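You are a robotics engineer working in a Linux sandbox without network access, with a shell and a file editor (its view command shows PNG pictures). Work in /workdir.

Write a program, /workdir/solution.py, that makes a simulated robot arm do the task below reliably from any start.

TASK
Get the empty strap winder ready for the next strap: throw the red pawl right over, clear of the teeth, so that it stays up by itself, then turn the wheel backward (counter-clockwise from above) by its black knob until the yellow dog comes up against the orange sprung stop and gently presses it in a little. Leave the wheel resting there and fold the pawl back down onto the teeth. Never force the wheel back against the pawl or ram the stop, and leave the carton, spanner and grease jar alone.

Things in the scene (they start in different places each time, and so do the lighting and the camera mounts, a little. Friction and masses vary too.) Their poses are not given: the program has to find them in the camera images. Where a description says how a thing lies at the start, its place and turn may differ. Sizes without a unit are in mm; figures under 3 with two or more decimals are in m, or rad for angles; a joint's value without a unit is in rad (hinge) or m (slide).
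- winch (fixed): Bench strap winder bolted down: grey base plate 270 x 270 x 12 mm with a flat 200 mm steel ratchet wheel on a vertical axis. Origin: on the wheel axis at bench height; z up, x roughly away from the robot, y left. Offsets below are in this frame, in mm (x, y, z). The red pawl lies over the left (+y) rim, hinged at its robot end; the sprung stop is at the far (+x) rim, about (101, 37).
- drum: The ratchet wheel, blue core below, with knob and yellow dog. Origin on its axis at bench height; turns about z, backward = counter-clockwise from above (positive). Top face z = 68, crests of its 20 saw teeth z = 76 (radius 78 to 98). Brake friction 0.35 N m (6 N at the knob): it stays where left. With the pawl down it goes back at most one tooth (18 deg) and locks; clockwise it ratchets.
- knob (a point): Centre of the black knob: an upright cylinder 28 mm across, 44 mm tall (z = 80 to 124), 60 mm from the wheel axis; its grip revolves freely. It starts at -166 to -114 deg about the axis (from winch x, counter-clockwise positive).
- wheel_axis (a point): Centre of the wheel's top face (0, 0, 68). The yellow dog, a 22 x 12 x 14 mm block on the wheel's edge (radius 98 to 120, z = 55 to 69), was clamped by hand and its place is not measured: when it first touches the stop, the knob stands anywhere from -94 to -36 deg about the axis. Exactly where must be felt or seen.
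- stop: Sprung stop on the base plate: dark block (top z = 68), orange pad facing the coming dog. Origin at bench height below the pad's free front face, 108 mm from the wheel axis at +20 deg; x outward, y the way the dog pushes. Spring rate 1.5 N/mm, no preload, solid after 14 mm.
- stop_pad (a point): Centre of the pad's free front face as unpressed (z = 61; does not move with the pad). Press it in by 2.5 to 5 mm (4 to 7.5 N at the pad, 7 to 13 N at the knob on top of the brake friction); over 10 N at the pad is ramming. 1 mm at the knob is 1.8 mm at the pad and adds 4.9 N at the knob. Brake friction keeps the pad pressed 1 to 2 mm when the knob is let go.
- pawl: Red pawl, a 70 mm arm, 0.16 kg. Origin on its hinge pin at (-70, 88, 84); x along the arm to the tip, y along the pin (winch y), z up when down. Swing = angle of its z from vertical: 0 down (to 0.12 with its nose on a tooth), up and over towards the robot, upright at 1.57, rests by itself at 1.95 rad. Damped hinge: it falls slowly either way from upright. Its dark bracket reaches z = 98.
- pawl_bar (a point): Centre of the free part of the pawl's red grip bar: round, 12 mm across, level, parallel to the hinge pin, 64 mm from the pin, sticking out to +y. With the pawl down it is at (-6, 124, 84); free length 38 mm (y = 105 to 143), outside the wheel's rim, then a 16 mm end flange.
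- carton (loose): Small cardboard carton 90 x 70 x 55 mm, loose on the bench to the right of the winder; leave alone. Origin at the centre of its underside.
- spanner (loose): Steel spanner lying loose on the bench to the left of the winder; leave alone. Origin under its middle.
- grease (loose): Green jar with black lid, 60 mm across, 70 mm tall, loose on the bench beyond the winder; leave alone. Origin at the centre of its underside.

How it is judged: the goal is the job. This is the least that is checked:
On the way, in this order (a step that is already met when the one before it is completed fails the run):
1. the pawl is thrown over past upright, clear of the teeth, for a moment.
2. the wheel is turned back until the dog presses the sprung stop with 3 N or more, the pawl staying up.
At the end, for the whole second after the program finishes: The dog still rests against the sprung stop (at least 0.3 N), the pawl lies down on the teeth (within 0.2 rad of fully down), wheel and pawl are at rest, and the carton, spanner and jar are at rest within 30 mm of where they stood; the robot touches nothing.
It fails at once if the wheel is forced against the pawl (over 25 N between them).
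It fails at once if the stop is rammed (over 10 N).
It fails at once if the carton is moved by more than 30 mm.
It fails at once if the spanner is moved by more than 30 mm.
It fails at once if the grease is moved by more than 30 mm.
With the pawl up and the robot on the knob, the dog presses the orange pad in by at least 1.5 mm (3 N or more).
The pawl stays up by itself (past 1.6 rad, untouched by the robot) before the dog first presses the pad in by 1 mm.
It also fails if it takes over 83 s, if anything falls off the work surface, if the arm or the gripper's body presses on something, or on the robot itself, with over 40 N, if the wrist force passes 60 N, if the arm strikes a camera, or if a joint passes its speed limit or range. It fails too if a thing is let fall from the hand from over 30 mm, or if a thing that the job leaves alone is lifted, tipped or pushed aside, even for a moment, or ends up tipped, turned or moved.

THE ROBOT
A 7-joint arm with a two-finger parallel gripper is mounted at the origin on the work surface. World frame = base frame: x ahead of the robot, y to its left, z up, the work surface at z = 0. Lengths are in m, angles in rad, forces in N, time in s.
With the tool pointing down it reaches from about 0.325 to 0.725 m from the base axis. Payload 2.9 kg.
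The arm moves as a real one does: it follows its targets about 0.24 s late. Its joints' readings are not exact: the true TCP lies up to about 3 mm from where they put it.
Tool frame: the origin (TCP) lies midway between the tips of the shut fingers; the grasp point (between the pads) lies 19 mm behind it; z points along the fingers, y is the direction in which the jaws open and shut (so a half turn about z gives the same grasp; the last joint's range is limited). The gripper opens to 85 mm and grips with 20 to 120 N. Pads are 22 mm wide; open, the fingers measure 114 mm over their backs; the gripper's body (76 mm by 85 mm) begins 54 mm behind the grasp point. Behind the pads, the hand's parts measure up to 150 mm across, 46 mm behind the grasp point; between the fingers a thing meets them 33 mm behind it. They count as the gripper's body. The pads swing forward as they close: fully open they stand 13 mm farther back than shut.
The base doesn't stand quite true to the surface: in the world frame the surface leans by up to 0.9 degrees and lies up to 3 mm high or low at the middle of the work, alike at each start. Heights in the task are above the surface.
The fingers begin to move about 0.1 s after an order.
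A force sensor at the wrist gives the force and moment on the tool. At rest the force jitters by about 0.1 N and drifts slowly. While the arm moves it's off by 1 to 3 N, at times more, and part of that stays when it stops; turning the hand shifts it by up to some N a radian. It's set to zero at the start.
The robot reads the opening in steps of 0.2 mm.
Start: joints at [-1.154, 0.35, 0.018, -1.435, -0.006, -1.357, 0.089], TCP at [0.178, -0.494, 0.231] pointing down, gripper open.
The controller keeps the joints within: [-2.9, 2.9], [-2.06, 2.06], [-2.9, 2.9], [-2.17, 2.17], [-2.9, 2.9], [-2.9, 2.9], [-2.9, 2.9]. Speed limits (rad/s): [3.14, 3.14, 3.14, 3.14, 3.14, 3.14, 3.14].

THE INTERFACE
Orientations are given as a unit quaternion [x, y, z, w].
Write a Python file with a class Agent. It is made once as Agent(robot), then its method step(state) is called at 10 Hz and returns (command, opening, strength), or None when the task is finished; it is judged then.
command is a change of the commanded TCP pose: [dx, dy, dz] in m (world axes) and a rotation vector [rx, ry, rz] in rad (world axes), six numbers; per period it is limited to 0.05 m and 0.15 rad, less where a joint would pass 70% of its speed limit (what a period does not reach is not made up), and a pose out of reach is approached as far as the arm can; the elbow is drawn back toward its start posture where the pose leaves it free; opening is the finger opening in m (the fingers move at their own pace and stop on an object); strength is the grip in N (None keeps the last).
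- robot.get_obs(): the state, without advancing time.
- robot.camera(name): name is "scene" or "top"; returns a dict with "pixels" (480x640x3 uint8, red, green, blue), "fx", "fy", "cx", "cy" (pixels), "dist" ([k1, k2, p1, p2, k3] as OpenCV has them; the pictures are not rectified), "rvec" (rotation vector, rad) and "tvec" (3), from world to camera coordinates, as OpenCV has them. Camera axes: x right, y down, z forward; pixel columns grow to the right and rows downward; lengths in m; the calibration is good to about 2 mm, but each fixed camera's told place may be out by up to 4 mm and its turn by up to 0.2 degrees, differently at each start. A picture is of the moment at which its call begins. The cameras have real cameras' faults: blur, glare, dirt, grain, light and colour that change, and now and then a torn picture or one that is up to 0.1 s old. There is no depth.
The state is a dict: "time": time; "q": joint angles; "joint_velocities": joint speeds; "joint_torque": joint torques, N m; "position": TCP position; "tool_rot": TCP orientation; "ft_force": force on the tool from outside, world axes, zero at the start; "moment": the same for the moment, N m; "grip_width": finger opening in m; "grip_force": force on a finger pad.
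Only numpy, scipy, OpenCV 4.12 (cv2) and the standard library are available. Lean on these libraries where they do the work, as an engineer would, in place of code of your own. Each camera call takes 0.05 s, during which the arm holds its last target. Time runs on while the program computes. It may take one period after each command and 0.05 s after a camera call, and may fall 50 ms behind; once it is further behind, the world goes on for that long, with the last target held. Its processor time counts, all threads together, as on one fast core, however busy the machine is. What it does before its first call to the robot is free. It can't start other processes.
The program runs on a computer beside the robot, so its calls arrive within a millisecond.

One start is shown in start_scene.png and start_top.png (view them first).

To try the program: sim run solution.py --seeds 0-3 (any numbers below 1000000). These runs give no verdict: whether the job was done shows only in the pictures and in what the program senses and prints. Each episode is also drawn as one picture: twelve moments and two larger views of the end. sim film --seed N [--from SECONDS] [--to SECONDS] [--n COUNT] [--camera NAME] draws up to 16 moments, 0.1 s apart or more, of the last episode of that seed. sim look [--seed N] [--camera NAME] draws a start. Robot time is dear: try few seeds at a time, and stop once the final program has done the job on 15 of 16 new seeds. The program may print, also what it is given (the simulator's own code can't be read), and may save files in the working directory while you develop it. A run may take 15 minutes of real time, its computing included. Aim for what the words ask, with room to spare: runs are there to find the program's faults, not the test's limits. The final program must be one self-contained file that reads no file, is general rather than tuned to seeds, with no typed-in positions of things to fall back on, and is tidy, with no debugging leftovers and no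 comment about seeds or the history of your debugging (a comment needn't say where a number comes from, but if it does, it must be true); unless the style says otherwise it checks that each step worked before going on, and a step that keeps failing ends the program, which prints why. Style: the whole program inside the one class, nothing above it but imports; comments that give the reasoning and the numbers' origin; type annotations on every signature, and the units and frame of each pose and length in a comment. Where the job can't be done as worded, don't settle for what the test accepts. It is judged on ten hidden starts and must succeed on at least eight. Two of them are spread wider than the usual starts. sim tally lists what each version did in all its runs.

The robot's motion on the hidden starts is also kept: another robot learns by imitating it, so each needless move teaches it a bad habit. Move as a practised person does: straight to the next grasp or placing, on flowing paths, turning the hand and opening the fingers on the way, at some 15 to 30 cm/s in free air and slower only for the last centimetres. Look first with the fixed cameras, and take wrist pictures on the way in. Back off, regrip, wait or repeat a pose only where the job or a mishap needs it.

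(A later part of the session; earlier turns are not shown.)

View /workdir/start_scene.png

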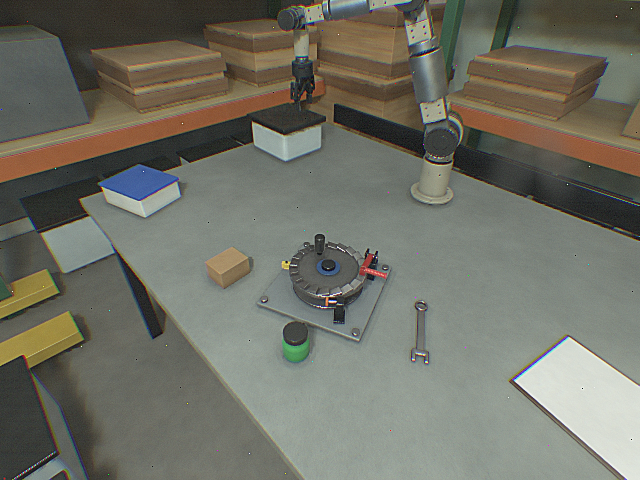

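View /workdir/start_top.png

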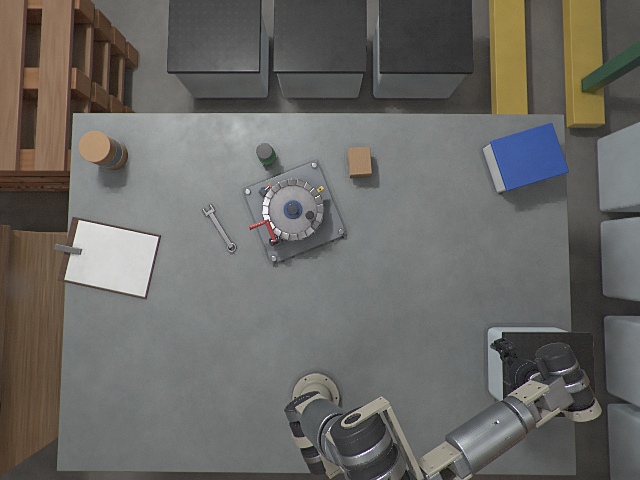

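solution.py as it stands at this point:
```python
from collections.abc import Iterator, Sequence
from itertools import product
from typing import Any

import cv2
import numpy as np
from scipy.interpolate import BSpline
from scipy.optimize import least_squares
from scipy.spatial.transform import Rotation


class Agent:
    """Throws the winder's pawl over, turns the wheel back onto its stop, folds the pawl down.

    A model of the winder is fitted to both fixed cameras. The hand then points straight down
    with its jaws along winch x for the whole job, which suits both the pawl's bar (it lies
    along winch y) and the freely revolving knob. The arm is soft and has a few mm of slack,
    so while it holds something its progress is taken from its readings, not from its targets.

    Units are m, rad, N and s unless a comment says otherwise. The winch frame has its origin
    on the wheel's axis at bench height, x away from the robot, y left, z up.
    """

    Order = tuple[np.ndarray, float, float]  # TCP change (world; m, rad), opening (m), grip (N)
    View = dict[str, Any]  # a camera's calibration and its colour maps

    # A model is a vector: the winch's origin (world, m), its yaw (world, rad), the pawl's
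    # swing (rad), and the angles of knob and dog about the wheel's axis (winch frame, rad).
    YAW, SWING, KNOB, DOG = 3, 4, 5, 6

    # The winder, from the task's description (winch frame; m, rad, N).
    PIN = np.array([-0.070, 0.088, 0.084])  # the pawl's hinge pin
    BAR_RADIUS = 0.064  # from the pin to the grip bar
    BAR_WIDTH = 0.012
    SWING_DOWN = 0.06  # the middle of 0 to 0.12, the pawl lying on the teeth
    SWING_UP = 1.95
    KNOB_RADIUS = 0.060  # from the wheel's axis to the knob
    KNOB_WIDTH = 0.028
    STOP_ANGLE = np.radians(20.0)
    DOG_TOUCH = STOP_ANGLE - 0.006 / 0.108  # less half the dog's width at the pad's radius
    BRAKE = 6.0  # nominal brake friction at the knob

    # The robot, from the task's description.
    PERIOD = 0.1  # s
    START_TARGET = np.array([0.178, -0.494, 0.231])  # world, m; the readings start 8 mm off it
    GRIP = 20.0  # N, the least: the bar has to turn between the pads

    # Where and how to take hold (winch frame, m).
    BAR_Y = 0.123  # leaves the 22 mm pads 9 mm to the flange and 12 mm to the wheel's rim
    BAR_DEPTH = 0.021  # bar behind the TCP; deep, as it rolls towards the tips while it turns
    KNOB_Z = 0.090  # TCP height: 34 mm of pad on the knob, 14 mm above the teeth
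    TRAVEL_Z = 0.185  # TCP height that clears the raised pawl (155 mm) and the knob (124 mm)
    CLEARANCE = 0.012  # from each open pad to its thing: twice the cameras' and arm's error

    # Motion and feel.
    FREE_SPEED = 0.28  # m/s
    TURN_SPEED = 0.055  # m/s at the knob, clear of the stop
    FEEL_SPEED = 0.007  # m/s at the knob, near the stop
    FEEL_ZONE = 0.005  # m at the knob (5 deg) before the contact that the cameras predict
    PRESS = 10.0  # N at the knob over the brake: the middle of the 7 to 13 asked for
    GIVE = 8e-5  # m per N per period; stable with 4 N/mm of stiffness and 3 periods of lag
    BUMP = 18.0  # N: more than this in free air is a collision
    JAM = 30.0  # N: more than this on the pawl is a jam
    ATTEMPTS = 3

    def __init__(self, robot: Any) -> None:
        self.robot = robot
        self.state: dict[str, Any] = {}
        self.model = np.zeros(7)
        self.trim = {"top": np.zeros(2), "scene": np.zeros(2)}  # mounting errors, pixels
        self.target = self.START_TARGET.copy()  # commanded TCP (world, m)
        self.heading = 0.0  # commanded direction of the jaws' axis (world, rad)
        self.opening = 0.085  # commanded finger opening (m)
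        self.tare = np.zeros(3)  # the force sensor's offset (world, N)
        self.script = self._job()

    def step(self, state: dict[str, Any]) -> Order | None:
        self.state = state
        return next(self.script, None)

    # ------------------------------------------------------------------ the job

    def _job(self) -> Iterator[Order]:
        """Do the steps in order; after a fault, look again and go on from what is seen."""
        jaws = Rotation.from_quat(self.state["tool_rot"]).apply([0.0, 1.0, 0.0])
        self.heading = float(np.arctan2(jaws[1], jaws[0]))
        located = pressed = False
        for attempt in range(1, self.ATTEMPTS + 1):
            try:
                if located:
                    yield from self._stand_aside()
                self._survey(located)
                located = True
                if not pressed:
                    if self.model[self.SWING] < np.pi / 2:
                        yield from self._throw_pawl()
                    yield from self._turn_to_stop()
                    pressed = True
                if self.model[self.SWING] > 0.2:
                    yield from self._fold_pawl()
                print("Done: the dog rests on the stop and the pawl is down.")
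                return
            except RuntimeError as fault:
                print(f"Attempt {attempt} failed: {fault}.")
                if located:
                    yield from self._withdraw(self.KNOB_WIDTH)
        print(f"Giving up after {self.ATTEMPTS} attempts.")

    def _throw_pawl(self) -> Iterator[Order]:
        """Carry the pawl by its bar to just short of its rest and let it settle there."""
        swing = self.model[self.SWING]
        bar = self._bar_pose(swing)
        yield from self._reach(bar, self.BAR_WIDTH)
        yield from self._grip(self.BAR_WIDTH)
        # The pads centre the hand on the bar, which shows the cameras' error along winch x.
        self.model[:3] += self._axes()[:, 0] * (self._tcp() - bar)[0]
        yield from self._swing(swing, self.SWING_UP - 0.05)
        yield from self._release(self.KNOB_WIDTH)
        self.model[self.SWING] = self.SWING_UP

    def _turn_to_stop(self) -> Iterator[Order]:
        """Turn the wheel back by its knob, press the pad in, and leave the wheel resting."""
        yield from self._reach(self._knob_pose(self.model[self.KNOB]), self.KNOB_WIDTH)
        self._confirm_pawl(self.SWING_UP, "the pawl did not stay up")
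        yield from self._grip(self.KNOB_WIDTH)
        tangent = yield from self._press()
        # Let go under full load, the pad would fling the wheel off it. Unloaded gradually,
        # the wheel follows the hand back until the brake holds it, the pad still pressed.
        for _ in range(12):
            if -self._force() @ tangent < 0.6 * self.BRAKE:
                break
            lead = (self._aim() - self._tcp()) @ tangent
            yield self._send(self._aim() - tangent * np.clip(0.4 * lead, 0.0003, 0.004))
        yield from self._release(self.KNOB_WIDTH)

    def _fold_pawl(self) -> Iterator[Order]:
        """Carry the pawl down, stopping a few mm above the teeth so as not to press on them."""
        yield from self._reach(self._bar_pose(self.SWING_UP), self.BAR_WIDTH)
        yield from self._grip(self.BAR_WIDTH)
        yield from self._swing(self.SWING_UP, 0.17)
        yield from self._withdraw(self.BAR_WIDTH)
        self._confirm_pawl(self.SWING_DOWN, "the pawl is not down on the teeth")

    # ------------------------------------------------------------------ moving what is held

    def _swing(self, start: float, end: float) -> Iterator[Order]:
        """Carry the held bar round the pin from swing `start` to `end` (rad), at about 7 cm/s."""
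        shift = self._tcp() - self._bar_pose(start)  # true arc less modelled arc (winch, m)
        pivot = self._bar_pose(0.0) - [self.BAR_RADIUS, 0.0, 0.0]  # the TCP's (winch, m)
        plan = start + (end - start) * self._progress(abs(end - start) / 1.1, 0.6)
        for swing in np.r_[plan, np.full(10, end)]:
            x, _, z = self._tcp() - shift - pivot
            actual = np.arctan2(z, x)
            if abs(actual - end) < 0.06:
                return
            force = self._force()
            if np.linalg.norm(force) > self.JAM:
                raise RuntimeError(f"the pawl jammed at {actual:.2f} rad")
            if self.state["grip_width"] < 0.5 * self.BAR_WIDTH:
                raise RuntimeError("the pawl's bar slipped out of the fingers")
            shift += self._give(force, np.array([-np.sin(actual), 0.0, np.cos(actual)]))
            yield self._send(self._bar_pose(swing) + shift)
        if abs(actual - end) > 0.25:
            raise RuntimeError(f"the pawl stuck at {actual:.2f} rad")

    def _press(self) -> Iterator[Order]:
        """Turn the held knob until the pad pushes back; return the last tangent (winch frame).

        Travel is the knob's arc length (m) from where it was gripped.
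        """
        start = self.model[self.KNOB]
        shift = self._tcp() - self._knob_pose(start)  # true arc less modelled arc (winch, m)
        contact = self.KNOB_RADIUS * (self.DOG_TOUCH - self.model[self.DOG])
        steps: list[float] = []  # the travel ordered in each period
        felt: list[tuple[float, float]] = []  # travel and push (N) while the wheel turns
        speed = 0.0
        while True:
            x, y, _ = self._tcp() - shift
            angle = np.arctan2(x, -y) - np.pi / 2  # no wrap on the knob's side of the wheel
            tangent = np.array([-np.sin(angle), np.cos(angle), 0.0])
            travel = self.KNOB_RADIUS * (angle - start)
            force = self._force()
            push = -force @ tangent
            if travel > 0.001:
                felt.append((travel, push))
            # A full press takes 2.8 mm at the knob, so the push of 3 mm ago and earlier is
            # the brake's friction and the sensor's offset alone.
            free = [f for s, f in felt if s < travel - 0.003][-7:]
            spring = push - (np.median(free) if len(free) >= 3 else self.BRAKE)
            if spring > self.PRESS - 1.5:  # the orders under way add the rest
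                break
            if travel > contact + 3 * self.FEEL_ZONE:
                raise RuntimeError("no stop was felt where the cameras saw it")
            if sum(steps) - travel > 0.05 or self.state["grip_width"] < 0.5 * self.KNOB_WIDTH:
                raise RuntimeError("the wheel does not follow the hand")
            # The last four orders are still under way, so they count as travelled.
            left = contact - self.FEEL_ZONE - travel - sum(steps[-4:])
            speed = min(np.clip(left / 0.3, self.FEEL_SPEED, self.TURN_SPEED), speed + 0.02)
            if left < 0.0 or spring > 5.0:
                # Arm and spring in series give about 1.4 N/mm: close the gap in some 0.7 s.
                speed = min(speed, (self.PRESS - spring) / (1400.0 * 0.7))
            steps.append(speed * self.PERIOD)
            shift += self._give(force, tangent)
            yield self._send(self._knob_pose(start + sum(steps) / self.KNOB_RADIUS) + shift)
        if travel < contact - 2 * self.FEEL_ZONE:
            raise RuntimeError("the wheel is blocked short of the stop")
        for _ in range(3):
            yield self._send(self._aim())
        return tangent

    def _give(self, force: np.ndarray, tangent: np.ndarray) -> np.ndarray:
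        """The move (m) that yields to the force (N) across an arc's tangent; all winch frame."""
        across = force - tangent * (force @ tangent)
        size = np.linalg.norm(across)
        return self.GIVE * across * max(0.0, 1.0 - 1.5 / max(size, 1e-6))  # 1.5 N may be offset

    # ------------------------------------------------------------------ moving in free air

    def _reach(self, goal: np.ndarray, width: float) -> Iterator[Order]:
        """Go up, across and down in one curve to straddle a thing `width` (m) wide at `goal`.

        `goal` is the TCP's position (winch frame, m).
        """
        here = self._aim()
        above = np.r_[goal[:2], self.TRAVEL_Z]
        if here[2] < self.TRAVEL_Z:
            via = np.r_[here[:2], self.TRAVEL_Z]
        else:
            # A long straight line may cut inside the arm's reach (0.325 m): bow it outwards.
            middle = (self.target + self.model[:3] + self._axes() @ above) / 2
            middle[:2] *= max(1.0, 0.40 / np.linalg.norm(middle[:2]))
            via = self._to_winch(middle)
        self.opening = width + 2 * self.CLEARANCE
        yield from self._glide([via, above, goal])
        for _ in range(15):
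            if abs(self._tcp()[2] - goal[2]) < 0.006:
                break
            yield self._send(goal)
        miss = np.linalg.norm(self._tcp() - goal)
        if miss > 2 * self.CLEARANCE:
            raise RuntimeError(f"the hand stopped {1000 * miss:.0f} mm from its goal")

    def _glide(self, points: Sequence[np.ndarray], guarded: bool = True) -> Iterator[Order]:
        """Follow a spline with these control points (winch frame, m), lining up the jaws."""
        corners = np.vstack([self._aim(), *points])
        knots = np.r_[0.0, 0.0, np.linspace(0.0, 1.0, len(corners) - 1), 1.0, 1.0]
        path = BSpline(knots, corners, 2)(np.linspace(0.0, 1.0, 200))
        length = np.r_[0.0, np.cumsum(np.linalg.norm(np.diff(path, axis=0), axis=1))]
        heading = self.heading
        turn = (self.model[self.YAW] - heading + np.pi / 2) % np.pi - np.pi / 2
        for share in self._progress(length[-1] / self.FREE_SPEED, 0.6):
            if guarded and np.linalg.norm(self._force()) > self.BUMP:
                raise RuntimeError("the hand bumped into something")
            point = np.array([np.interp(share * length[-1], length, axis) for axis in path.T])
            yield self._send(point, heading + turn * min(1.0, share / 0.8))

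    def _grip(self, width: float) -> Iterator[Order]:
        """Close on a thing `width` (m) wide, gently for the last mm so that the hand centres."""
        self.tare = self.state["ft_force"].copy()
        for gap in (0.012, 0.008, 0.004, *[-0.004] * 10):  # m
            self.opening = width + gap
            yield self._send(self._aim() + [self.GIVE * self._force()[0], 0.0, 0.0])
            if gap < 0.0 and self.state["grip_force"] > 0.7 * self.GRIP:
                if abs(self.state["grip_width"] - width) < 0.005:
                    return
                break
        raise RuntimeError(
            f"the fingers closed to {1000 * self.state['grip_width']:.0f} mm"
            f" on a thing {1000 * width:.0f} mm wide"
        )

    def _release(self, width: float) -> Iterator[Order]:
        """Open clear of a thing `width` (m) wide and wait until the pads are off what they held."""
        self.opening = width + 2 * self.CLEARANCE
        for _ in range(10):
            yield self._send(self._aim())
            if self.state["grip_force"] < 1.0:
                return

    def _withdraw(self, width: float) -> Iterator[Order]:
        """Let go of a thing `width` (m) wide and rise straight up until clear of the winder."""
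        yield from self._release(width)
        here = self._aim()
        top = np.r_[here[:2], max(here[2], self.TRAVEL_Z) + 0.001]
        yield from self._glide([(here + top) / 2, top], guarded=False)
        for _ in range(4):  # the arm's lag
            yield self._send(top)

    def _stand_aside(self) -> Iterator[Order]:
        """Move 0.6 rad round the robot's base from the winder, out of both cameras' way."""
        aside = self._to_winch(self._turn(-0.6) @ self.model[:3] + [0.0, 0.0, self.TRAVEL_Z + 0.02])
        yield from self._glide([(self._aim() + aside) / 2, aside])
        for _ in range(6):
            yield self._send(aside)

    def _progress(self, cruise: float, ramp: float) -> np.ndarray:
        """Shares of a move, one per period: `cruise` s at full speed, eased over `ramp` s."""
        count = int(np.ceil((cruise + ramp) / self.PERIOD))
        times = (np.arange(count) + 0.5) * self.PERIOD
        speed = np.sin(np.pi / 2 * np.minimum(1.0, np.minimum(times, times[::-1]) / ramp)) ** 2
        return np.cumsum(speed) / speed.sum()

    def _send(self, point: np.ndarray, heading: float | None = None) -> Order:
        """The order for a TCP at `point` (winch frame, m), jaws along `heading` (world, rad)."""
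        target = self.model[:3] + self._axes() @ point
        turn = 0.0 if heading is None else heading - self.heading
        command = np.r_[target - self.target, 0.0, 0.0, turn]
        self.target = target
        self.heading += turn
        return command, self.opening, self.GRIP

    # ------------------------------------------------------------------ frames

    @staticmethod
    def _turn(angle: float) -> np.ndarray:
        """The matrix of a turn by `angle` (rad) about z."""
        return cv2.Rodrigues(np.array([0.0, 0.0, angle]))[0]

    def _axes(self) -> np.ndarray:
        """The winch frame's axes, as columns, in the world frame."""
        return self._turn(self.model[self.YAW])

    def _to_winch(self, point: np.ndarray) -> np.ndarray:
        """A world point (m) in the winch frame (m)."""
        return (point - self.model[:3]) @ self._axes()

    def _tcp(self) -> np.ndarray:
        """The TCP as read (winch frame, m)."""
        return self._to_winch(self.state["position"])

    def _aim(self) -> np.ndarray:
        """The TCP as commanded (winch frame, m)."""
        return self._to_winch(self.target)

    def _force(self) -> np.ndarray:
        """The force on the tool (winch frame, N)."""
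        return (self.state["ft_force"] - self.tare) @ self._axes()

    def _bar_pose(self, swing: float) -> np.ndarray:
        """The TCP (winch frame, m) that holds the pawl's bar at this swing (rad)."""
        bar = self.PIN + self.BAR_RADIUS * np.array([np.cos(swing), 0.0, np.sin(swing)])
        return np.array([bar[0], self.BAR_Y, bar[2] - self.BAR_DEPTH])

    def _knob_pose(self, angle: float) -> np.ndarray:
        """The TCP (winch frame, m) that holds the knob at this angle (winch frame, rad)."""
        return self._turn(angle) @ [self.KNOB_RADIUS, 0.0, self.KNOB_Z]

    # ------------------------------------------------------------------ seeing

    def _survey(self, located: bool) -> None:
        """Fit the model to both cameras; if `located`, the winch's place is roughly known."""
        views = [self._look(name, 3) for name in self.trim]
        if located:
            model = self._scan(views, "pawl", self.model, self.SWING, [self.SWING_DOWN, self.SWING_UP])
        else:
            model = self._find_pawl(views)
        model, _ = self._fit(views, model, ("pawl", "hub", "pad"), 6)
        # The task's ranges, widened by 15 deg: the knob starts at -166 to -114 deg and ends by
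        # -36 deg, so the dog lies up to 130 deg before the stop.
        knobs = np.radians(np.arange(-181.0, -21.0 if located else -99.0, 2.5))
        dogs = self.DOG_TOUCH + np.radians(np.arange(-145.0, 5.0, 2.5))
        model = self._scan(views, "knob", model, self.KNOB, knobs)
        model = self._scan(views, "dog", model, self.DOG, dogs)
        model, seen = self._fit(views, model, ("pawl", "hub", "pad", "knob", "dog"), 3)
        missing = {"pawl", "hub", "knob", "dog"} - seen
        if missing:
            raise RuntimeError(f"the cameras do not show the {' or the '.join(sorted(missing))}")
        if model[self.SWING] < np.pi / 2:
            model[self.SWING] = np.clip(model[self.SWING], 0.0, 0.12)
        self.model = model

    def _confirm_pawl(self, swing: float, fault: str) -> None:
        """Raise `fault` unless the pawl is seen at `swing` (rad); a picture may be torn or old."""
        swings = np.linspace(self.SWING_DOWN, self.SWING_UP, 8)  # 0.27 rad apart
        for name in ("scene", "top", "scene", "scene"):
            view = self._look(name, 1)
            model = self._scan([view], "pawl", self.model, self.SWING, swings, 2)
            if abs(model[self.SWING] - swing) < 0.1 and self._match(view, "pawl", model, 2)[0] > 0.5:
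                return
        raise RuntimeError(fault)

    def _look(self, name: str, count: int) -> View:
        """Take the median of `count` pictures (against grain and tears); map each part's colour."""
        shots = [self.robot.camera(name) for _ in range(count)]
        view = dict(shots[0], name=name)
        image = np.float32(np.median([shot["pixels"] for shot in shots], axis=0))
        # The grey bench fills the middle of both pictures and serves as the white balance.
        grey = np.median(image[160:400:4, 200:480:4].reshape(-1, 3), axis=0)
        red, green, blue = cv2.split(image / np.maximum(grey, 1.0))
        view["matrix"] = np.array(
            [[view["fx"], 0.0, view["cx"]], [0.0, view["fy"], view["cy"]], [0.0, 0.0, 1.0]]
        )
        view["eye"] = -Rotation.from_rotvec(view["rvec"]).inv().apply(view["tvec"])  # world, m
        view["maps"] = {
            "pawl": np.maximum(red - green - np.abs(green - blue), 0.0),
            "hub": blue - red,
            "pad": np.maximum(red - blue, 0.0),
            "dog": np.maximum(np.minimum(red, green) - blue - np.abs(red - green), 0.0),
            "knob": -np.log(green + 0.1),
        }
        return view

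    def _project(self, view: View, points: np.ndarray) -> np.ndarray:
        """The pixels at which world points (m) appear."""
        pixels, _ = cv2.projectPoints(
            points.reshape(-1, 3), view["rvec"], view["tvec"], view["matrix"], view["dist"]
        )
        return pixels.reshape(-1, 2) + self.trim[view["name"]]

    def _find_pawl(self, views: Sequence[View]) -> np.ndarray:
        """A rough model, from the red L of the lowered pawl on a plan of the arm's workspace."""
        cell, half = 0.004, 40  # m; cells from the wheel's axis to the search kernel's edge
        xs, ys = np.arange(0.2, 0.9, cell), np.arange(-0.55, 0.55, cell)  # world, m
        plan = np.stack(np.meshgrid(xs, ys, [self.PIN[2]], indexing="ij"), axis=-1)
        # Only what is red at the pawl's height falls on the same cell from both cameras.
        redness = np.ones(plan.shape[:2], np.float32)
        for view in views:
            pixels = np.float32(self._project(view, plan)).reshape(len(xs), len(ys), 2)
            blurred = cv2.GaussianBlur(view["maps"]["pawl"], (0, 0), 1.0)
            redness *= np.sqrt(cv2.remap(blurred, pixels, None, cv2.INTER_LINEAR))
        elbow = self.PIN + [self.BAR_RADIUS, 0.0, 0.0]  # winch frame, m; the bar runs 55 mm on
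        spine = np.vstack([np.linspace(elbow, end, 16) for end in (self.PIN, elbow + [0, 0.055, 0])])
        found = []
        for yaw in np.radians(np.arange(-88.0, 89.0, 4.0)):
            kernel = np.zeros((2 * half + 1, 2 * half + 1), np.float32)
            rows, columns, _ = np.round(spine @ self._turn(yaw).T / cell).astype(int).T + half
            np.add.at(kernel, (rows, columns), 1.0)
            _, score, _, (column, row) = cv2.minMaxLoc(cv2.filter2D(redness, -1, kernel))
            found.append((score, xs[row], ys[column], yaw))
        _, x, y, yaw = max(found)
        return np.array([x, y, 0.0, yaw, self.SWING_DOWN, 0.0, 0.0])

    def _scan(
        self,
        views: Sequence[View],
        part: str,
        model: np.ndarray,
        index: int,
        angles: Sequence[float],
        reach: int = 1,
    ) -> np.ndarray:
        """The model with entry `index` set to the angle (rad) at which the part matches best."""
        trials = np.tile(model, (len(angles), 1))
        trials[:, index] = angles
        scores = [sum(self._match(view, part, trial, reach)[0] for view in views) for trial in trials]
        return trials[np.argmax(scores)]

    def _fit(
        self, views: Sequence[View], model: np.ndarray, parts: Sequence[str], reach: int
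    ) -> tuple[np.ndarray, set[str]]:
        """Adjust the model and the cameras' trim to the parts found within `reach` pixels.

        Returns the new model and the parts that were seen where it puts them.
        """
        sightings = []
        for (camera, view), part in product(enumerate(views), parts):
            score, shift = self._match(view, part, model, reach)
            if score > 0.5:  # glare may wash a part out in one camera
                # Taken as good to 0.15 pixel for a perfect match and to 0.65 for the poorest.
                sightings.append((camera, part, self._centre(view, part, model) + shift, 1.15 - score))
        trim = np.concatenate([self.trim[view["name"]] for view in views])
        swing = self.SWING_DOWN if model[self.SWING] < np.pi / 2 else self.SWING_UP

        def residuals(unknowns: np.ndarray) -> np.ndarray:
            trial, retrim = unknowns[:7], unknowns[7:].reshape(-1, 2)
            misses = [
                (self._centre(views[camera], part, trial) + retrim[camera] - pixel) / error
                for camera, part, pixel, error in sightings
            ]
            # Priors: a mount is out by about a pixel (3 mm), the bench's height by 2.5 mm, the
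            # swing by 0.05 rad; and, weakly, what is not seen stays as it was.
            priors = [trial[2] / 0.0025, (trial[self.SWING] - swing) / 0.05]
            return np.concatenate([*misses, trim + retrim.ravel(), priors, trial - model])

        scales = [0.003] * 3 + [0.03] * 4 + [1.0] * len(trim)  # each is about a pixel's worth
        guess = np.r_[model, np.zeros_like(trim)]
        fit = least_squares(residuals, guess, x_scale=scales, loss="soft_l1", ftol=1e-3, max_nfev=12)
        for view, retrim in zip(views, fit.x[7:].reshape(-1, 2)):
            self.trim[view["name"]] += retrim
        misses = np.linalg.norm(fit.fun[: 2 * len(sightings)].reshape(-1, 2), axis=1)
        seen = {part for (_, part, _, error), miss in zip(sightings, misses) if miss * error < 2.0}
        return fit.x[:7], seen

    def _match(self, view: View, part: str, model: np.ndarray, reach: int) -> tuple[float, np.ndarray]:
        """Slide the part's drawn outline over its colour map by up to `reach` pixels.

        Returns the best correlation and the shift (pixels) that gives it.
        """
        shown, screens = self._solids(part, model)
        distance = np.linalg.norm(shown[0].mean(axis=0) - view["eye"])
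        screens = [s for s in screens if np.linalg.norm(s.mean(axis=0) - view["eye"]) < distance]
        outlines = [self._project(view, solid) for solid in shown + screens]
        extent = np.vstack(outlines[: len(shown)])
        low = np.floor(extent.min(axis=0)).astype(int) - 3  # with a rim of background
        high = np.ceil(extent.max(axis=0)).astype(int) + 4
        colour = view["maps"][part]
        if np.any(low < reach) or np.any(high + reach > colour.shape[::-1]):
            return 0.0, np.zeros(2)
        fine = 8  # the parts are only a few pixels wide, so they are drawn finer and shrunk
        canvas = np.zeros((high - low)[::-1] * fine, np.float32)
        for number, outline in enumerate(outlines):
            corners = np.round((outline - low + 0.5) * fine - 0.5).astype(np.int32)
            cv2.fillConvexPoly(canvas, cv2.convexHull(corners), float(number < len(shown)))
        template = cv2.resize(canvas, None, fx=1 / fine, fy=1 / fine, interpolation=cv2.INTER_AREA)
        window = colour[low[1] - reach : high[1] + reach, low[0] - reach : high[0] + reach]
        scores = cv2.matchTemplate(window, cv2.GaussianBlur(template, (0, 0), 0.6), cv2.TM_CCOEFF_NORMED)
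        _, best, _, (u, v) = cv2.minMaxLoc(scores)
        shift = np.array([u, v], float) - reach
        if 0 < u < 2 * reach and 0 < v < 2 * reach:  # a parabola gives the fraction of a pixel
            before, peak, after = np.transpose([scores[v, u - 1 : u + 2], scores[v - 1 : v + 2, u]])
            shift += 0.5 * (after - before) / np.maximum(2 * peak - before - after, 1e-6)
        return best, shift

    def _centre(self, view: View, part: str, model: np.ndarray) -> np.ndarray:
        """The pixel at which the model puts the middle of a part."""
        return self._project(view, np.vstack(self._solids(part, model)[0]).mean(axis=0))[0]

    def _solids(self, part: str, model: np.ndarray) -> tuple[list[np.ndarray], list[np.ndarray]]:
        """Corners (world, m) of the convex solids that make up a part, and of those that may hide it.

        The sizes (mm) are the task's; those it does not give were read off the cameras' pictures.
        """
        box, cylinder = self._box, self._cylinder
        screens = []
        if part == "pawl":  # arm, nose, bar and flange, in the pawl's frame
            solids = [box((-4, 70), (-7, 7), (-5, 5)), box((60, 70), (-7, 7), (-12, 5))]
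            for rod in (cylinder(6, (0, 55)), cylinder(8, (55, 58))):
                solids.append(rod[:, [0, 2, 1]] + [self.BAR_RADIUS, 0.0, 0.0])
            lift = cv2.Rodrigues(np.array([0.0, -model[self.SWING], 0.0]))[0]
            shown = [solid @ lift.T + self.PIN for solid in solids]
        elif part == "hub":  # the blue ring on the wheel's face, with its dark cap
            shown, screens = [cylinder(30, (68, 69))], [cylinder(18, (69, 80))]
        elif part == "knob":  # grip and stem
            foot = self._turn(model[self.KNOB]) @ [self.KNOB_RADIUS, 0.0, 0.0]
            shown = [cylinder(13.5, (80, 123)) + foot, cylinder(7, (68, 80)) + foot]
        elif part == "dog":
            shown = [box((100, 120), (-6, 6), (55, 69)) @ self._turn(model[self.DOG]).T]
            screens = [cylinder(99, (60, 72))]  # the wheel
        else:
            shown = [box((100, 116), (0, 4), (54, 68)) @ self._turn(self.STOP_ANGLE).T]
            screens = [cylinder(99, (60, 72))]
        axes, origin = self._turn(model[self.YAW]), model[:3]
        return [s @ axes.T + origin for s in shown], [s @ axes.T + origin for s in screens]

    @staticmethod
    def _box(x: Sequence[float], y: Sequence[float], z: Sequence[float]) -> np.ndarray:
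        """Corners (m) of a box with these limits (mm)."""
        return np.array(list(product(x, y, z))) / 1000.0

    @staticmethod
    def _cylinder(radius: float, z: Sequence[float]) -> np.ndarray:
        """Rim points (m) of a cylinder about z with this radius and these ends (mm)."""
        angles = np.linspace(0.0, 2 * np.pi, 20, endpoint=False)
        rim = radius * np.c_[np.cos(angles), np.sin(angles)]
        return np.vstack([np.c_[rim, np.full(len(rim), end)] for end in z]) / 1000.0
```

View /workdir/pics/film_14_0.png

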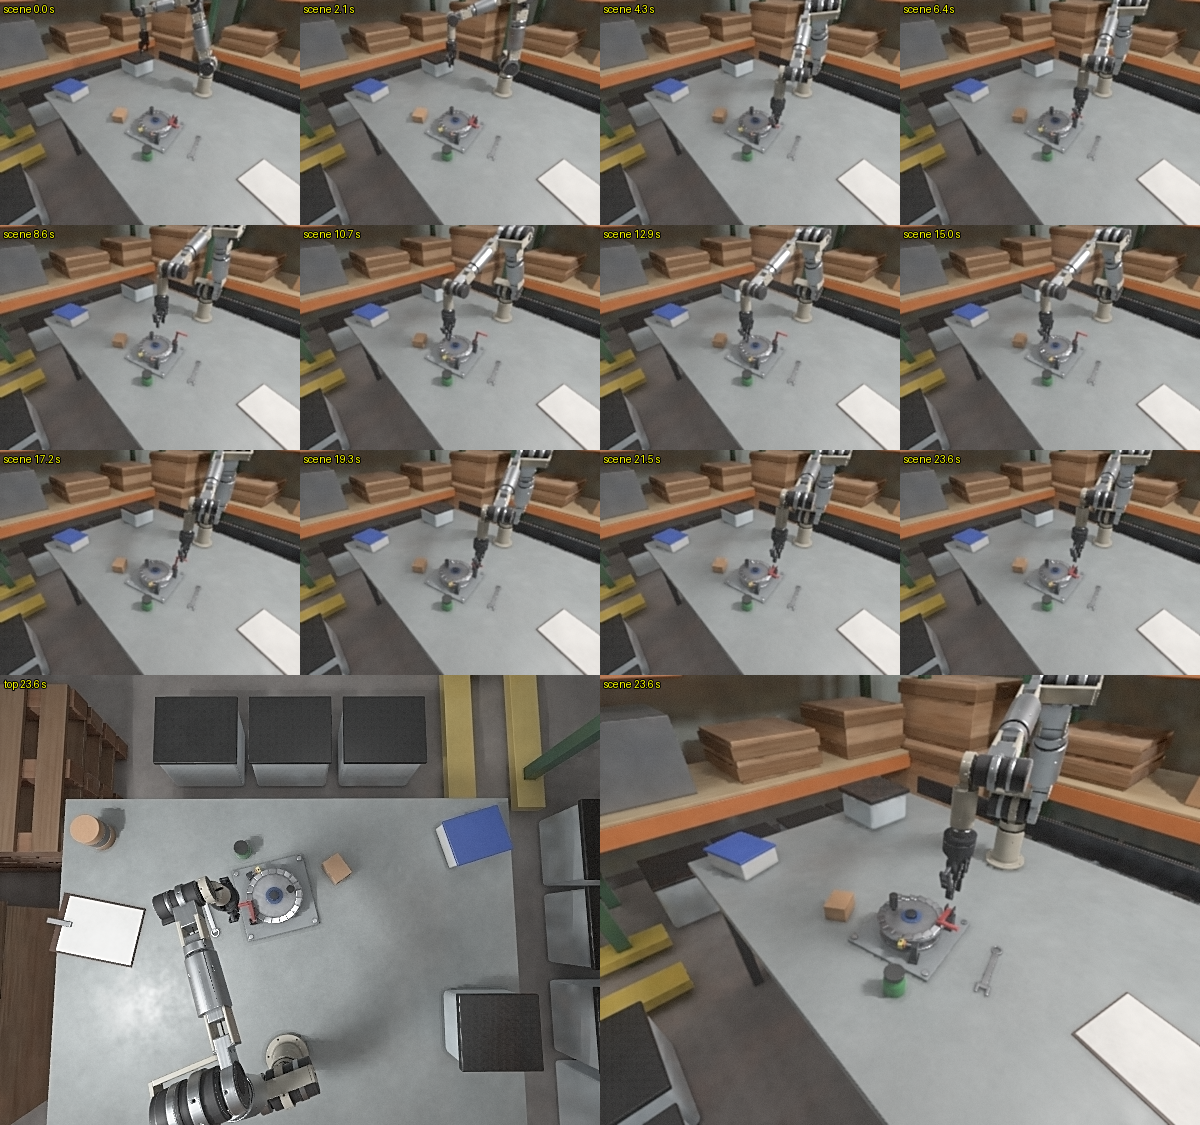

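```bash
cd /workdir; python3 - <<'E'
s=open('solution.py').read()
def rep(a,b):
    global s
    assert s.count(a)==1,a
    s=s.replace(a,b)
def between(a,b,new):
    global s
    i=s.index(a); j=s.index(b,i); s=s[:i]+new+s[j:]
rep("TRAVEL_Z = 0.185","TRAVEL_Z = 0.190")
between("        tangent = yield from self._press()","        yield from self._release(self.KNOB_WIDTH)\n\n    def _fold","        yield from self._press()\n")
rep("self._swing(self.SWING_UP, 0.17)\n        yield from self._withdraw(self.BAR_WIDTH)","self._swing(self.SWING_UP, 0.15)\n        yield from self._withdraw(self.BAR_WIDTH, 0.150)  # high enough to uncover the pawl")
rep("yield from self._withdraw(self.KNOB_WIDTH)","yield from self._withdraw(self.KNOB_WIDTH, self.TRAVEL_Z)")
between("    def _press(","    def _give(",'''    def _press(self) -> Iterator[Order]:
        """Turn the held knob until the pad pushes back, then take the load off it.

        Travel is the knob's arc length (m) from where it was gripped.
        """
        start = self.model[self.KNOB]
        shift = self._tcp() - self._knob_pose(start)  # true arc less modelled arc (winch, m)
        contact = self.KNOB_RADIUS * (self.DOG_TOUCH - self.model[self.DOG])  # travel as seen
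        felt: list[tuple[float, float]] = []  # travel and push (N) while the wheel turns
        ordered = speed = 0.0  # travel (m) and its rate (m/s)
        while True:
            x, y, _ = self._tcp() - shift
            angle = np.arctan2(x, -y) - np.pi / 2  # no wrap on the knob's side of the wheel
            tangent = np.array([-np.sin(angle), np.cos(angle), 0.0])
            travel = self.KNOB_RADIUS * (angle - start)
            force = self._force()
            push = -force @ tangent
            if travel > 0.001:
                felt.append((travel, push))
            # A full press takes 2.8 mm at the knob, so the push of 3 mm ago and earlier is
            # the brake's friction and the sensor's offset alone.
            free = [f for s, f in felt if s < travel - 0.003][-7:]
            spring = push - (np.median(free) if len(free) >= 3 else self.BRAKE)
            # The orders still under way add about 1 N.
            if spring > self.PRESS - 1.0 and travel > contact - self.SIGHT_ERROR:
                break
            if spring > 1.5 * self.PRESS or ordered - travel > 0.05:
                raise RuntimeError("the wheel is blocked short of the stop")
            if travel > contact + self.SIGHT_ERROR:
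                raise RuntimeError("no stop was felt where the cameras saw it")
            if self.state["grip_width"] < 0.5 * self.KNOB_WIDTH:
                raise RuntimeError("the knob slipped out of the fingers")
            # Against the brake the hand trails its target by 5 mm or more, so it is down to
            # feeling speed well before the dog touches.
            left = contact - ordered
            speed = min(np.clip(left / 0.35, self.FEEL_SPEED, self.TURN_SPEED), speed + 0.012)
            if left < 0.0:  # arm and spring in series give about 1.4 N/mm: close in over 0.7 s
                speed = np.clip((self.PRESS - spring) / (1400.0 * 0.7), 0.003, self.FEEL_SPEED)
            ordered += speed * self.PERIOD
            shift += self._give(force, tangent)
            yield self._send(self._knob_pose(start + ordered / self.KNOB_RADIUS) + shift)
        # Let go under full load, the pad could fling the wheel off it. So the target is brought
        # back to the hand, bar 1 mm so as never to pull; the wheel then eases back only until
        # the brake holds it, the pad still pressed.
        for share in (0.3, 0.4, 0.5, 0.7, 1.0, 1.0):
            yield self._send(self._aim() + share * (self._tcp() + 0.001 * tangent - self._aim()))

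''')
rep("    FEEL_ZONE = 0.005  # m at the knob (5 deg) before the contact that the cameras predict\n","    SIGHT_ERROR = 0.012  # m at the knob (11 deg): the most the cameras may misjudge the contact\n")
between("        above = np.r_[goal[:2]","        for _ in range(15):",'''        above = np.r_[goal[:2], self.TRAVEL_Z]
        plumb = np.array([0.0, 0.0, 0.025])  # keeps the path upright while it is round a thing
        if here[2] < self.TRAVEL_Z - plumb[2]:
            via = [here + plumb, np.r_[here[:2], self.TRAVEL_Z]]
        else:
            # A long straight line may cut inside the arm's reach (0.325 m): bow it outwards.
            middle = (self.target + self._to_world(above)) / 2
            middle[:2] *= max(1.0, 0.40 / np.linalg.norm(middle[:2]))
            via = [self._to_winch(middle)]
        for point, heading in self._path([*via, above, goal + plumb, goal]):
            if np.linalg.norm(self._force()) > self.BUMP:
                raise RuntimeError("the hand bumped into something")
            if self._tcp()[2] > self.TRAVEL_Z - 0.04:  # clear of what it last held
                self.opening = width + 2 * self.CLEARANCE
            yield self._send(point, heading)
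''')
between("    def _glide(","    def _grip(",'''    def _path(self, points: Sequence[np.ndarray]) -> Iterator[tuple[np.ndarray, float]]:
        """Each period's TCP (winch frame, m) and jaw heading (world, rad) along a spline.

        It starts at the present target, has `points` (winch frame, m) as control points,
        and lines the jaws up with winch x on the way.
        """
        corners = np.vstack([self._aim(), *points])
        knots = np.r_[0.0, 0.0, np.linspace(0.0, 1.0, len(corners) - 1), 1.0, 1.0]
        curve = BSpline(knots, corners, 2)(np.linspace(0.0, 1.0, 200))
        length = np.r_[0.0, np.cumsum(np.linalg.norm(np.diff(curve, axis=0), axis=1))]
        heading = self.heading
        turn = (self.model[self.YAW] - heading + np.pi / 2) % np.pi - np.pi / 2
        for share in self._progress(length[-1] / self.FREE_SPEED, 0.7):
            point = np.array([np.interp(share * length[-1], length, axis) for axis in curve.T])
            yield point, heading + turn * min(1.0, share / 0.8)

    def _move(self, goal: np.ndarray, rest: int) -> Iterator[Order]:
        """Go straight to `goal` (TCP; winch frame, m) and allow `rest` periods for the lag."""
        for point, heading in self._path([(self._aim() + goal) / 2, goal]):
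            yield self._send(point, heading)
        for _ in range(rest):
            yield self._send(goal)

''')
between("    def _withdraw(","    def _progress(",'''    def _withdraw(self, width: float, height: float) -> Iterator[Order]:
        """Let go of a thing `width` (m) wide and raise the TCP to `height` (winch frame, m)."""
        yield from self._release(width)
        if self._aim()[2] < height:
            yield from self._move(np.r_[self._aim()[:2], height], 3)

    def _stand_aside(self) -> Iterator[Order]:
        """Move 0.6 rad round the robot's base from the winder, out of both cameras' way."""
        aside = self._turn(-0.6) @ self.model[:3] + [0.0, 0.0, self.TRAVEL_Z]  # world, m
        yield from self._move(self._to_winch(aside), 6)

''')
rep("target = self.model[:3] + self._axes() @ point","target = self._to_world(point)")
rep("    def _tcp(self)",'''    def _to_world(self, point: np.ndarray) -> np.ndarray:
        """A point of the winch frame (m) in the world frame (m)."""
        return self.model[:3] + self._axes() @ point

    def _tcp(self)''')
rep('''        views = [self._look(name, 3) for name in self.trim]
''','''        self.trim = {name: np.zeros(2) for name in ("top", "scene")}
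        views = [self._look(name, 3) for name in self.trim]
''')
rep('''self.trim = {"top": np.zeros(2), "scene": np.zeros(2)}  # mounting errors, pixels''','''self.trim: dict[str, np.ndarray] = {}  # each camera's mounting error (pixels)''')
between('''        missing = {"pawl"''','''        if model[self.SWING] < np.pi / 2:\n            model''','''        if not (seen >= {"pawl", "knob", "dog"} and seen & {"hub", "pad"}):
            raise RuntimeError(f"the cameras show too little of the winder (only {sorted(seen)})")
''')
open('solution.py','w').write(s)
E
cat > summ.py <<'E'
import pickle,sys,numpy as np,cv2,solution
from itertools import groupby
np.set_printoptions(suppress=True,precision=1,linewidth=200)
tiles=[]
for f in sys.argv[1:]:
    m,L,pics,end,mf,trim=pickle.load(open(f,'rb'))
    c,s=np.cos(m[3]),np.sin(m[3]); R=np.array([[c,-s,0],[s,c,0],[0,0,1]])
    print(f,'r %.3f'%np.hypot(*m[:2]),'swing0 %.2f'%m[4],'dx %.1f'%((mf-m)[:3]@R[:,0]*1e3),'T %.1f'%L[-1]['time'],'pics',len(pics),'qmax',np.abs([l['q'] for l in L]).max(0).round(2).tolist())
    for (top,tag),g in groupby(L,key=lambda l:(l['top'],l['tag'])):
        g=list(g); P=np.array([(l['position']-m[:3])@R for l in g])*1e3; F=np.array([(l['ft_force']-l['tare'])@R for l in g])
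        o=f'   {top[1:6]} {tag:9s} {len(g)/10:.1f}s Fmax {np.linalg.norm(F,axis=1).max():4.1f} end {P[-1]} F {F[-1]} w {min(l["grip_width"] for l in g)*1e3:.1f}'
        if tag=='_press':
            ctr=P[0,:2]-60*np.array([np.cos(m[5]),np.sin(m[5])]); a=np.arctan2(P[:,0]-ctr[0],-(P[:,1]-ctr[1]))-np.pi/2
            tr=60*(a-m[5]); push=F[:,0]*np.sin(a)-F[:,1]*np.cos(a); k=len(g)-15+push[-15:].argmax()
            fr=np.median(push[(tr<tr[k]-3)][-7:]); i=np.nonzero(push[:k]<fr+.5)[0][-1]
            o+=f'\n        pred {60*(solution.Agent.DOG_TOUCH-m[6]):.1f} onset-pred {tr[i]-60*(solution.Agent.DOG_TOUCH-m[6]):.1f} v@onset {(tr[i]-tr[i-3])/.3:.1f} fric {fr:.1f} spring {push[k]-fr:.1f} N, pad {1.8*(tr.max()-tr[i]):.1f} mm, startpeak {push[:12].max():.1f}'; ons=tr[i]
        if tag=='_release' and top=='_turn_to_stop':
            a=np.arctan2(P[-1,0]-ctr[0],-(P[-1,1]-ctr[1]))-np.pi/2; o+=f' push {F[-1,0]*np.sin(a)-F[-1,1]*np.cos(a):.1f} padleft {1.8*(60*(a-m[5])-ons):.1f}'
        if tag not in('_job','_move'): print(o)
    class Rb:
        i=0
        def camera(s,n): s.i+=1; return end[n][s.i%5]
    A=solution.Agent(Rb()); A.trim={k:v.copy() for k,v in trim.items()}; V=[A._look(n,5) for n in ('top','scene')]
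    me=m.copy(); me[6]=A.DOG_TOUCH; row=[]
    for v in V:
        c=A._centre(v,'hub',m).astype(int)-[60,45]; im=np.median([x['pixels'] for x in end[v['name']]],0).astype(np.uint8)
        row.append(cv2.resize(im[c[1]:c[1]+90,c[0]:c[0]+120,::-1],None,fx=4,fy=4,interpolation=cv2.INTER_CUBIC))
    sw=A._scan(V[1:],'pawl',m,4,np.arange(-.1,.5,.02),1)[4]
    sc,sh=A._match(V[0],'pad',m,3); t=R@[-np.sin(.349),np.cos(.349),0]; p=m[:3]+R@[.101,.037,.06]; d=np.diff(A._project(V[0],np.array([p,p+t*.001])),axis=0)[0]
    print(f'   end: swing {sw:.2f}; top cam pad shift {sh@d/(d@d):.1f} mm (score {sc:.2f})')
    tiles.append(np.hstack(row))
if len(tiles)%2: tiles.append(tiles[0]*0)
cv2.imwrite('z.png',np.vstack([np.hstack(tiles[i:i+2]) for i in range(0,len(tiles),2)]))
E
rm data/r_*; cat solution.py dbg.tail > dbg.py; sim run dbg.py --seeds 1-4; python3 summ.py data/r_*.pkl
```

View /workdir/z.png

```text
seed 1: ran (26.67 s, 0.28 s of it while the program computed)
  peaks (forces smoothed over 0.04 s; joint_speed as a share of its limit): {'wrist_N': 19.71, 'joint_speed': 0.26}
  printed:
    Done: the dog rests on the stop and the pawl is down.
    data/r_58_50.pkl
seed 2: ran (23.31 s, 0.31 s of it while the program computed)
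  peaks (forces smoothed over 0.04 s; joint_speed as a share of its limit): {'wrist_N': 23.05, 'joint_speed': 0.36}
  printed:
    Done: the dog rests on the stop and the pawl is down.
    data/r_49_-41.pkl
seed 3: ran (26.29 s, 0.29 s of it while the program computed)
  peaks (forces smoothed over 0.04 s; joint_speed as a share of its limit): {'wrist_N': 19.28, 'joint_speed': 0.23}
  printed:
    Done: the dog rests on the stop and the pawl is down.
    data/r_52_16.pkl
seed 4: ran (25.76 s, 0.36 s of it while the program computed)
  peaks (forces smoothed over 0.04 s; joint_speed as a share of its limit): {'wrist_N': 19.9, 'joint_speed': 0.25}
  printed:
    Done: the dog rests on the stop and the pawl is down.
    data/r_60_4.pkl
seed 1 drawn, picture: /workdir/pics/film_18_1.png
seed 2 drawn, picture: /workdir/pics/film_18_2.png
seed 3 drawn, picture: /workdir/pics/film_18_3.png
seed 4 drawn, picture: /workdir/pics/film_18_4.png
4 run
data/r_49_-41.pkl r 0.502 swing0 0.07 dx -2.2 T 21.5 pics 4 qmax [1.15, 0.56, 0.17, 1.87, 0.09, 1.36, 2.46]
   throw _reach    3.5s Fmax  2.8 end [ -5.9 123.5  74.7] F [-0.1 -0.1  0.2] w 36.1
   throw _grip     0.5s Fmax  0.5 end [ -6.6 122.4  67.6] F [-0.2  0.2  0.4] w 16.0
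   throw _swing    2.4s Fmax  9.0 end [-88.2 121.5 126.3] F [ 2.8 -0.3  3.8] w 11.3
   throw _release  0.2s Fmax  4.5 end [-91.1 121.6 125.2] F [ 3.3 -1.4  2.8] w 11.3
   turn_ _reach    2.0s Fmax  3.1 end [-42.7 -41.7  99. ] F [-0.  -0.2 -0.2] w 24.6
   turn_ _grip     0.5s Fmax  1.0 end [-43.7 -43.5  90.5] F [-0.1 -0.2  1. ] w 32.0
   turn_ _press    4.9s Fmax 22.1 end [ 12.4 -59.2  90.8] F [-10.5  -4.   19. ] w 27.3
        pred 59.9 onset-pred -1.1 v@onset 7.1 fric 6.3 spring 9.4 N, pad 4.2 mm, startpeak 7.6
   turn_ _release  0.2s Fmax 23.2 end [ 12.4 -59.2  90.8] F [-7.6 -2.9 21.7] w 27.3 push 8.1 padleft 4.1
   fold_ _reach    2.2s Fmax  2.8 end [-95.4 123.6 129.4] F [-0.3  0.2  0.5] w 36.1
   fold_ _grip     0.5s Fmax  0.8 end [-95.6 122.6 122.9] F [-0.  -0.4 -0.2] w 16.0
   fold_ _swing    2.4s Fmax 13.0 end [-11.  122.9  79.9] F [-5.   1.3  2.6] w 11.2
   fold_ _release  0.2s Fmax  6.1 end [-10.3 123.   77.6] F [-5.5  0.1  2.8] w 11.2
   end: swing 0.06; top cam pad shift -0.9 mm (score 0.62)
data/r_52_16.pkl r 0.532 swing0 0.03 dx -0.4 T 24.4 pics 4 qmax [1.15, 0.6, 0.29, 1.98, 0.1, 1.36, 1.47]
   throw _reach    3.3s Fmax  2.9 end [ -4.9 124.4  73. ] F [-0.1  0.3  0.3] w 36.1
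   throw _grip     0.5s Fmax  0.5 end [ -8.4 123.3  64.4] F [ 0.3 -0.2  0.4] w 16.0
   throw _swing    2.4s Fmax 12.1 end [-86.4 123.1 128.9] F [3.3 0.4 4.8] w 11.2
   throw _release  0.2s Fmax  5.3 end [-89.5 123.1 128.1] F [ 2.5 -0.9  4.6] w 11.2
   turn_ _reach    2.0s Fmax  3.1 end [-57.4 -22.3  97.5] F [-0.1 -0.7 -0.3] w 24.6
   turn_ _grip     0.5s Fmax  0.8 end [-56.7 -19.2  90.3] F [-0.7  0.3  0.1] w 32.0
   turn_ _press    8.1s Fmax 19.3 end [ 31.1 -50.8  91.5] F [-5.9  2.7 15. ] w 27.3
        pred 104.3 onset-pred -0.5 v@onset 6.2 fric 6.3 spring 9.2 N, pad 4.9 mm, startpeak 11.3
   turn_ _release  0.2s Fmax 18.8 end [ 31.  -50.9  91.4] F [-4.6  3.6 17.8] w 27.3 push 2.2 padleft 4.4
   fold_ _reach    2.2s Fmax  2.1 end [-91.8 123.9 130.6] F [-1.1  0.3  0.3] w 36.1
   fold_ _grip     0.5s Fmax  0.4 end [-94.1 123.1 122.9] F [ 0.1 -0.1  0.1] w 16.0
   fold_ _swing    2.4s Fmax 16.4 end [ -9.1 123.2  81.5] F [-2.4 -1.6  3.2] w 11.2
   fold_ _release  0.2s Fmax  5.1 end [ -8.4 123.1  79.2] F [-3.1 -1.4  3.2] w 11.2
   end: swing 0.14; top cam pad shift -1.9 mm (score 0.63)
data/r_58_50.pkl r 0.617 swing0 0.07 dx -0.4 T 24.8 pics 4 qmax [1.15, 0.79, 0.44, 1.91, 0.2, 1.38, 1.48]
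   throw _reach    4.3s Fmax  2.5 end [ -6.7 119.8  74.9] F [0.2 0.2 0.7] w 36.1
   throw _grip     0.5s Fmax  0.5 end [ -7.8 123.4  66.6] F [-0.   0.1 -0.1] w 16.0
   throw _swing    2.4s Fmax  9.5 end [-87.5 124.2 125.8] F [ 2.6 -0.5  2.7] w 11.2
   throw _release  0.2s Fmax  4.6 end [-90.  124.2 125.2] F [ 2.7 -0.1  3.4] w 11.2
   turn_ _reach    2.0s Fmax  1.9 end [-49.1 -30.2  97.8] F [-0.2 -0.  -0.1] w 24.6
   turn_ _grip     0.5s Fmax  0.8 end [-52.1 -33.   90.5] F [ 0.1 -0.3  0.6] w 32.0
   turn_ _press    7.5s Fmax 17.0 end [ 30.4 -54.6  91.4] F [-5.1  2.7 16. ] w 27.3
        pred 93.3 onset-pred -2.3 v@onset 6.0 fric 6.1 spring 9.2 N, pad 4.0 mm, startpeak 9.8
   turn_ _release  0.2s Fmax 19.5 end [ 30.4 -54.6  91.3] F [-5.2  2.9 18.6] w 27.3 push 3.0 padleft 3.8
   fold_ _reach    2.2s Fmax  2.2 end [-91.9 123.7 131.2] F [ 0.  -0.4  0.1] w 36.1
   fold_ _grip     0.5s Fmax  1.5 end [-94.3 122.5 123. ] F [-1. -0.  1.] w 16.0
   fold_ _swing    2.4s Fmax 15.2 end [ -9.3 122.   81.5] F [-2.3 -2.2  3.7] w 11.2
   fold_ _release  0.2s Fmax  5.0 end [ -8.6 121.9  79.1] F [-2.9 -1.5  3.7] w 11.2
   end: swing 0.10; top cam pad shift -0.8 mm (score 0.66)
data/r_60_4.pkl r 0.602 swing0 0.08 dx 2.7 T 23.9 pics 4 qmax [1.15, 0.73, 0.3, 1.78, 0.16, 1.36, 1.87]
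   throw _reach    3.9s Fmax  2.3 end [ -5.6 123.   75.7] F [-0.5  0.   0.2] w 36.1
   throw _grip     0.5s Fmax  6.2 end [ -5.6 118.9  68.1] F [ 6.1 -1.2  0.4] w 16.0
   throw _swing    2.4s Fmax 11.2 end [-82.4 118.9 127.6] F [3.6 0.  5. ] w 11.2
   throw _release  0.2s Fmax  5.7 end [-85.6 118.9 126.4] F [3.2 0.3 4.7] w 11.2
   turn_ _reach    2.0s Fmax  2.5 end [-37.7 -40.1  98.1] F [ 0.2 -1.   0.8] w 24.6
   turn_ _grip     0.5s Fmax  0.6 end [-39.6 -43.6  90.6] F [-0.3  0.3 -0.4] w 32.0
   turn_ _press    7.0s Fmax 18.0 end [ 36.8 -50.4  91.5] F [-8.1  1.  16. ] w 27.3
        pred 80.7 onset-pred -0.6 v@onset 3.8 fric 6.0 spring 9.2 N, pad 3.7 mm, startpeak 9.8
   turn_ _release  0.2s Fmax 19.3 end [ 36.8 -50.3  91.5] F [-6.   0.9 18.3] w 27.3 push 4.4 padleft 3.7
   fold_ _reach    2.2s Fmax  1.9 end [-89.6 123.9 130.9] F [-0.6  0.2 -0.5] w 36.1
   fold_ _grip     0.5s Fmax  0.5 end [-90.6 120.1 123. ] F [ 0.5 -0.2  0.1] w 16.0
   fold_ _swing    2.3s Fmax 17.3 end [ -8.6 120.9  83.7] F [ 2.1 -1.2  4.7] w 11.2
   fold_ _release  0.2s Fmax  5.6 end [ -6.9 120.9  79.2] F [ 1.8 -1.   5. ] w 11.2
   end: swing 0.12; top cam pad shift -1.1 mm (score 0.61)
```

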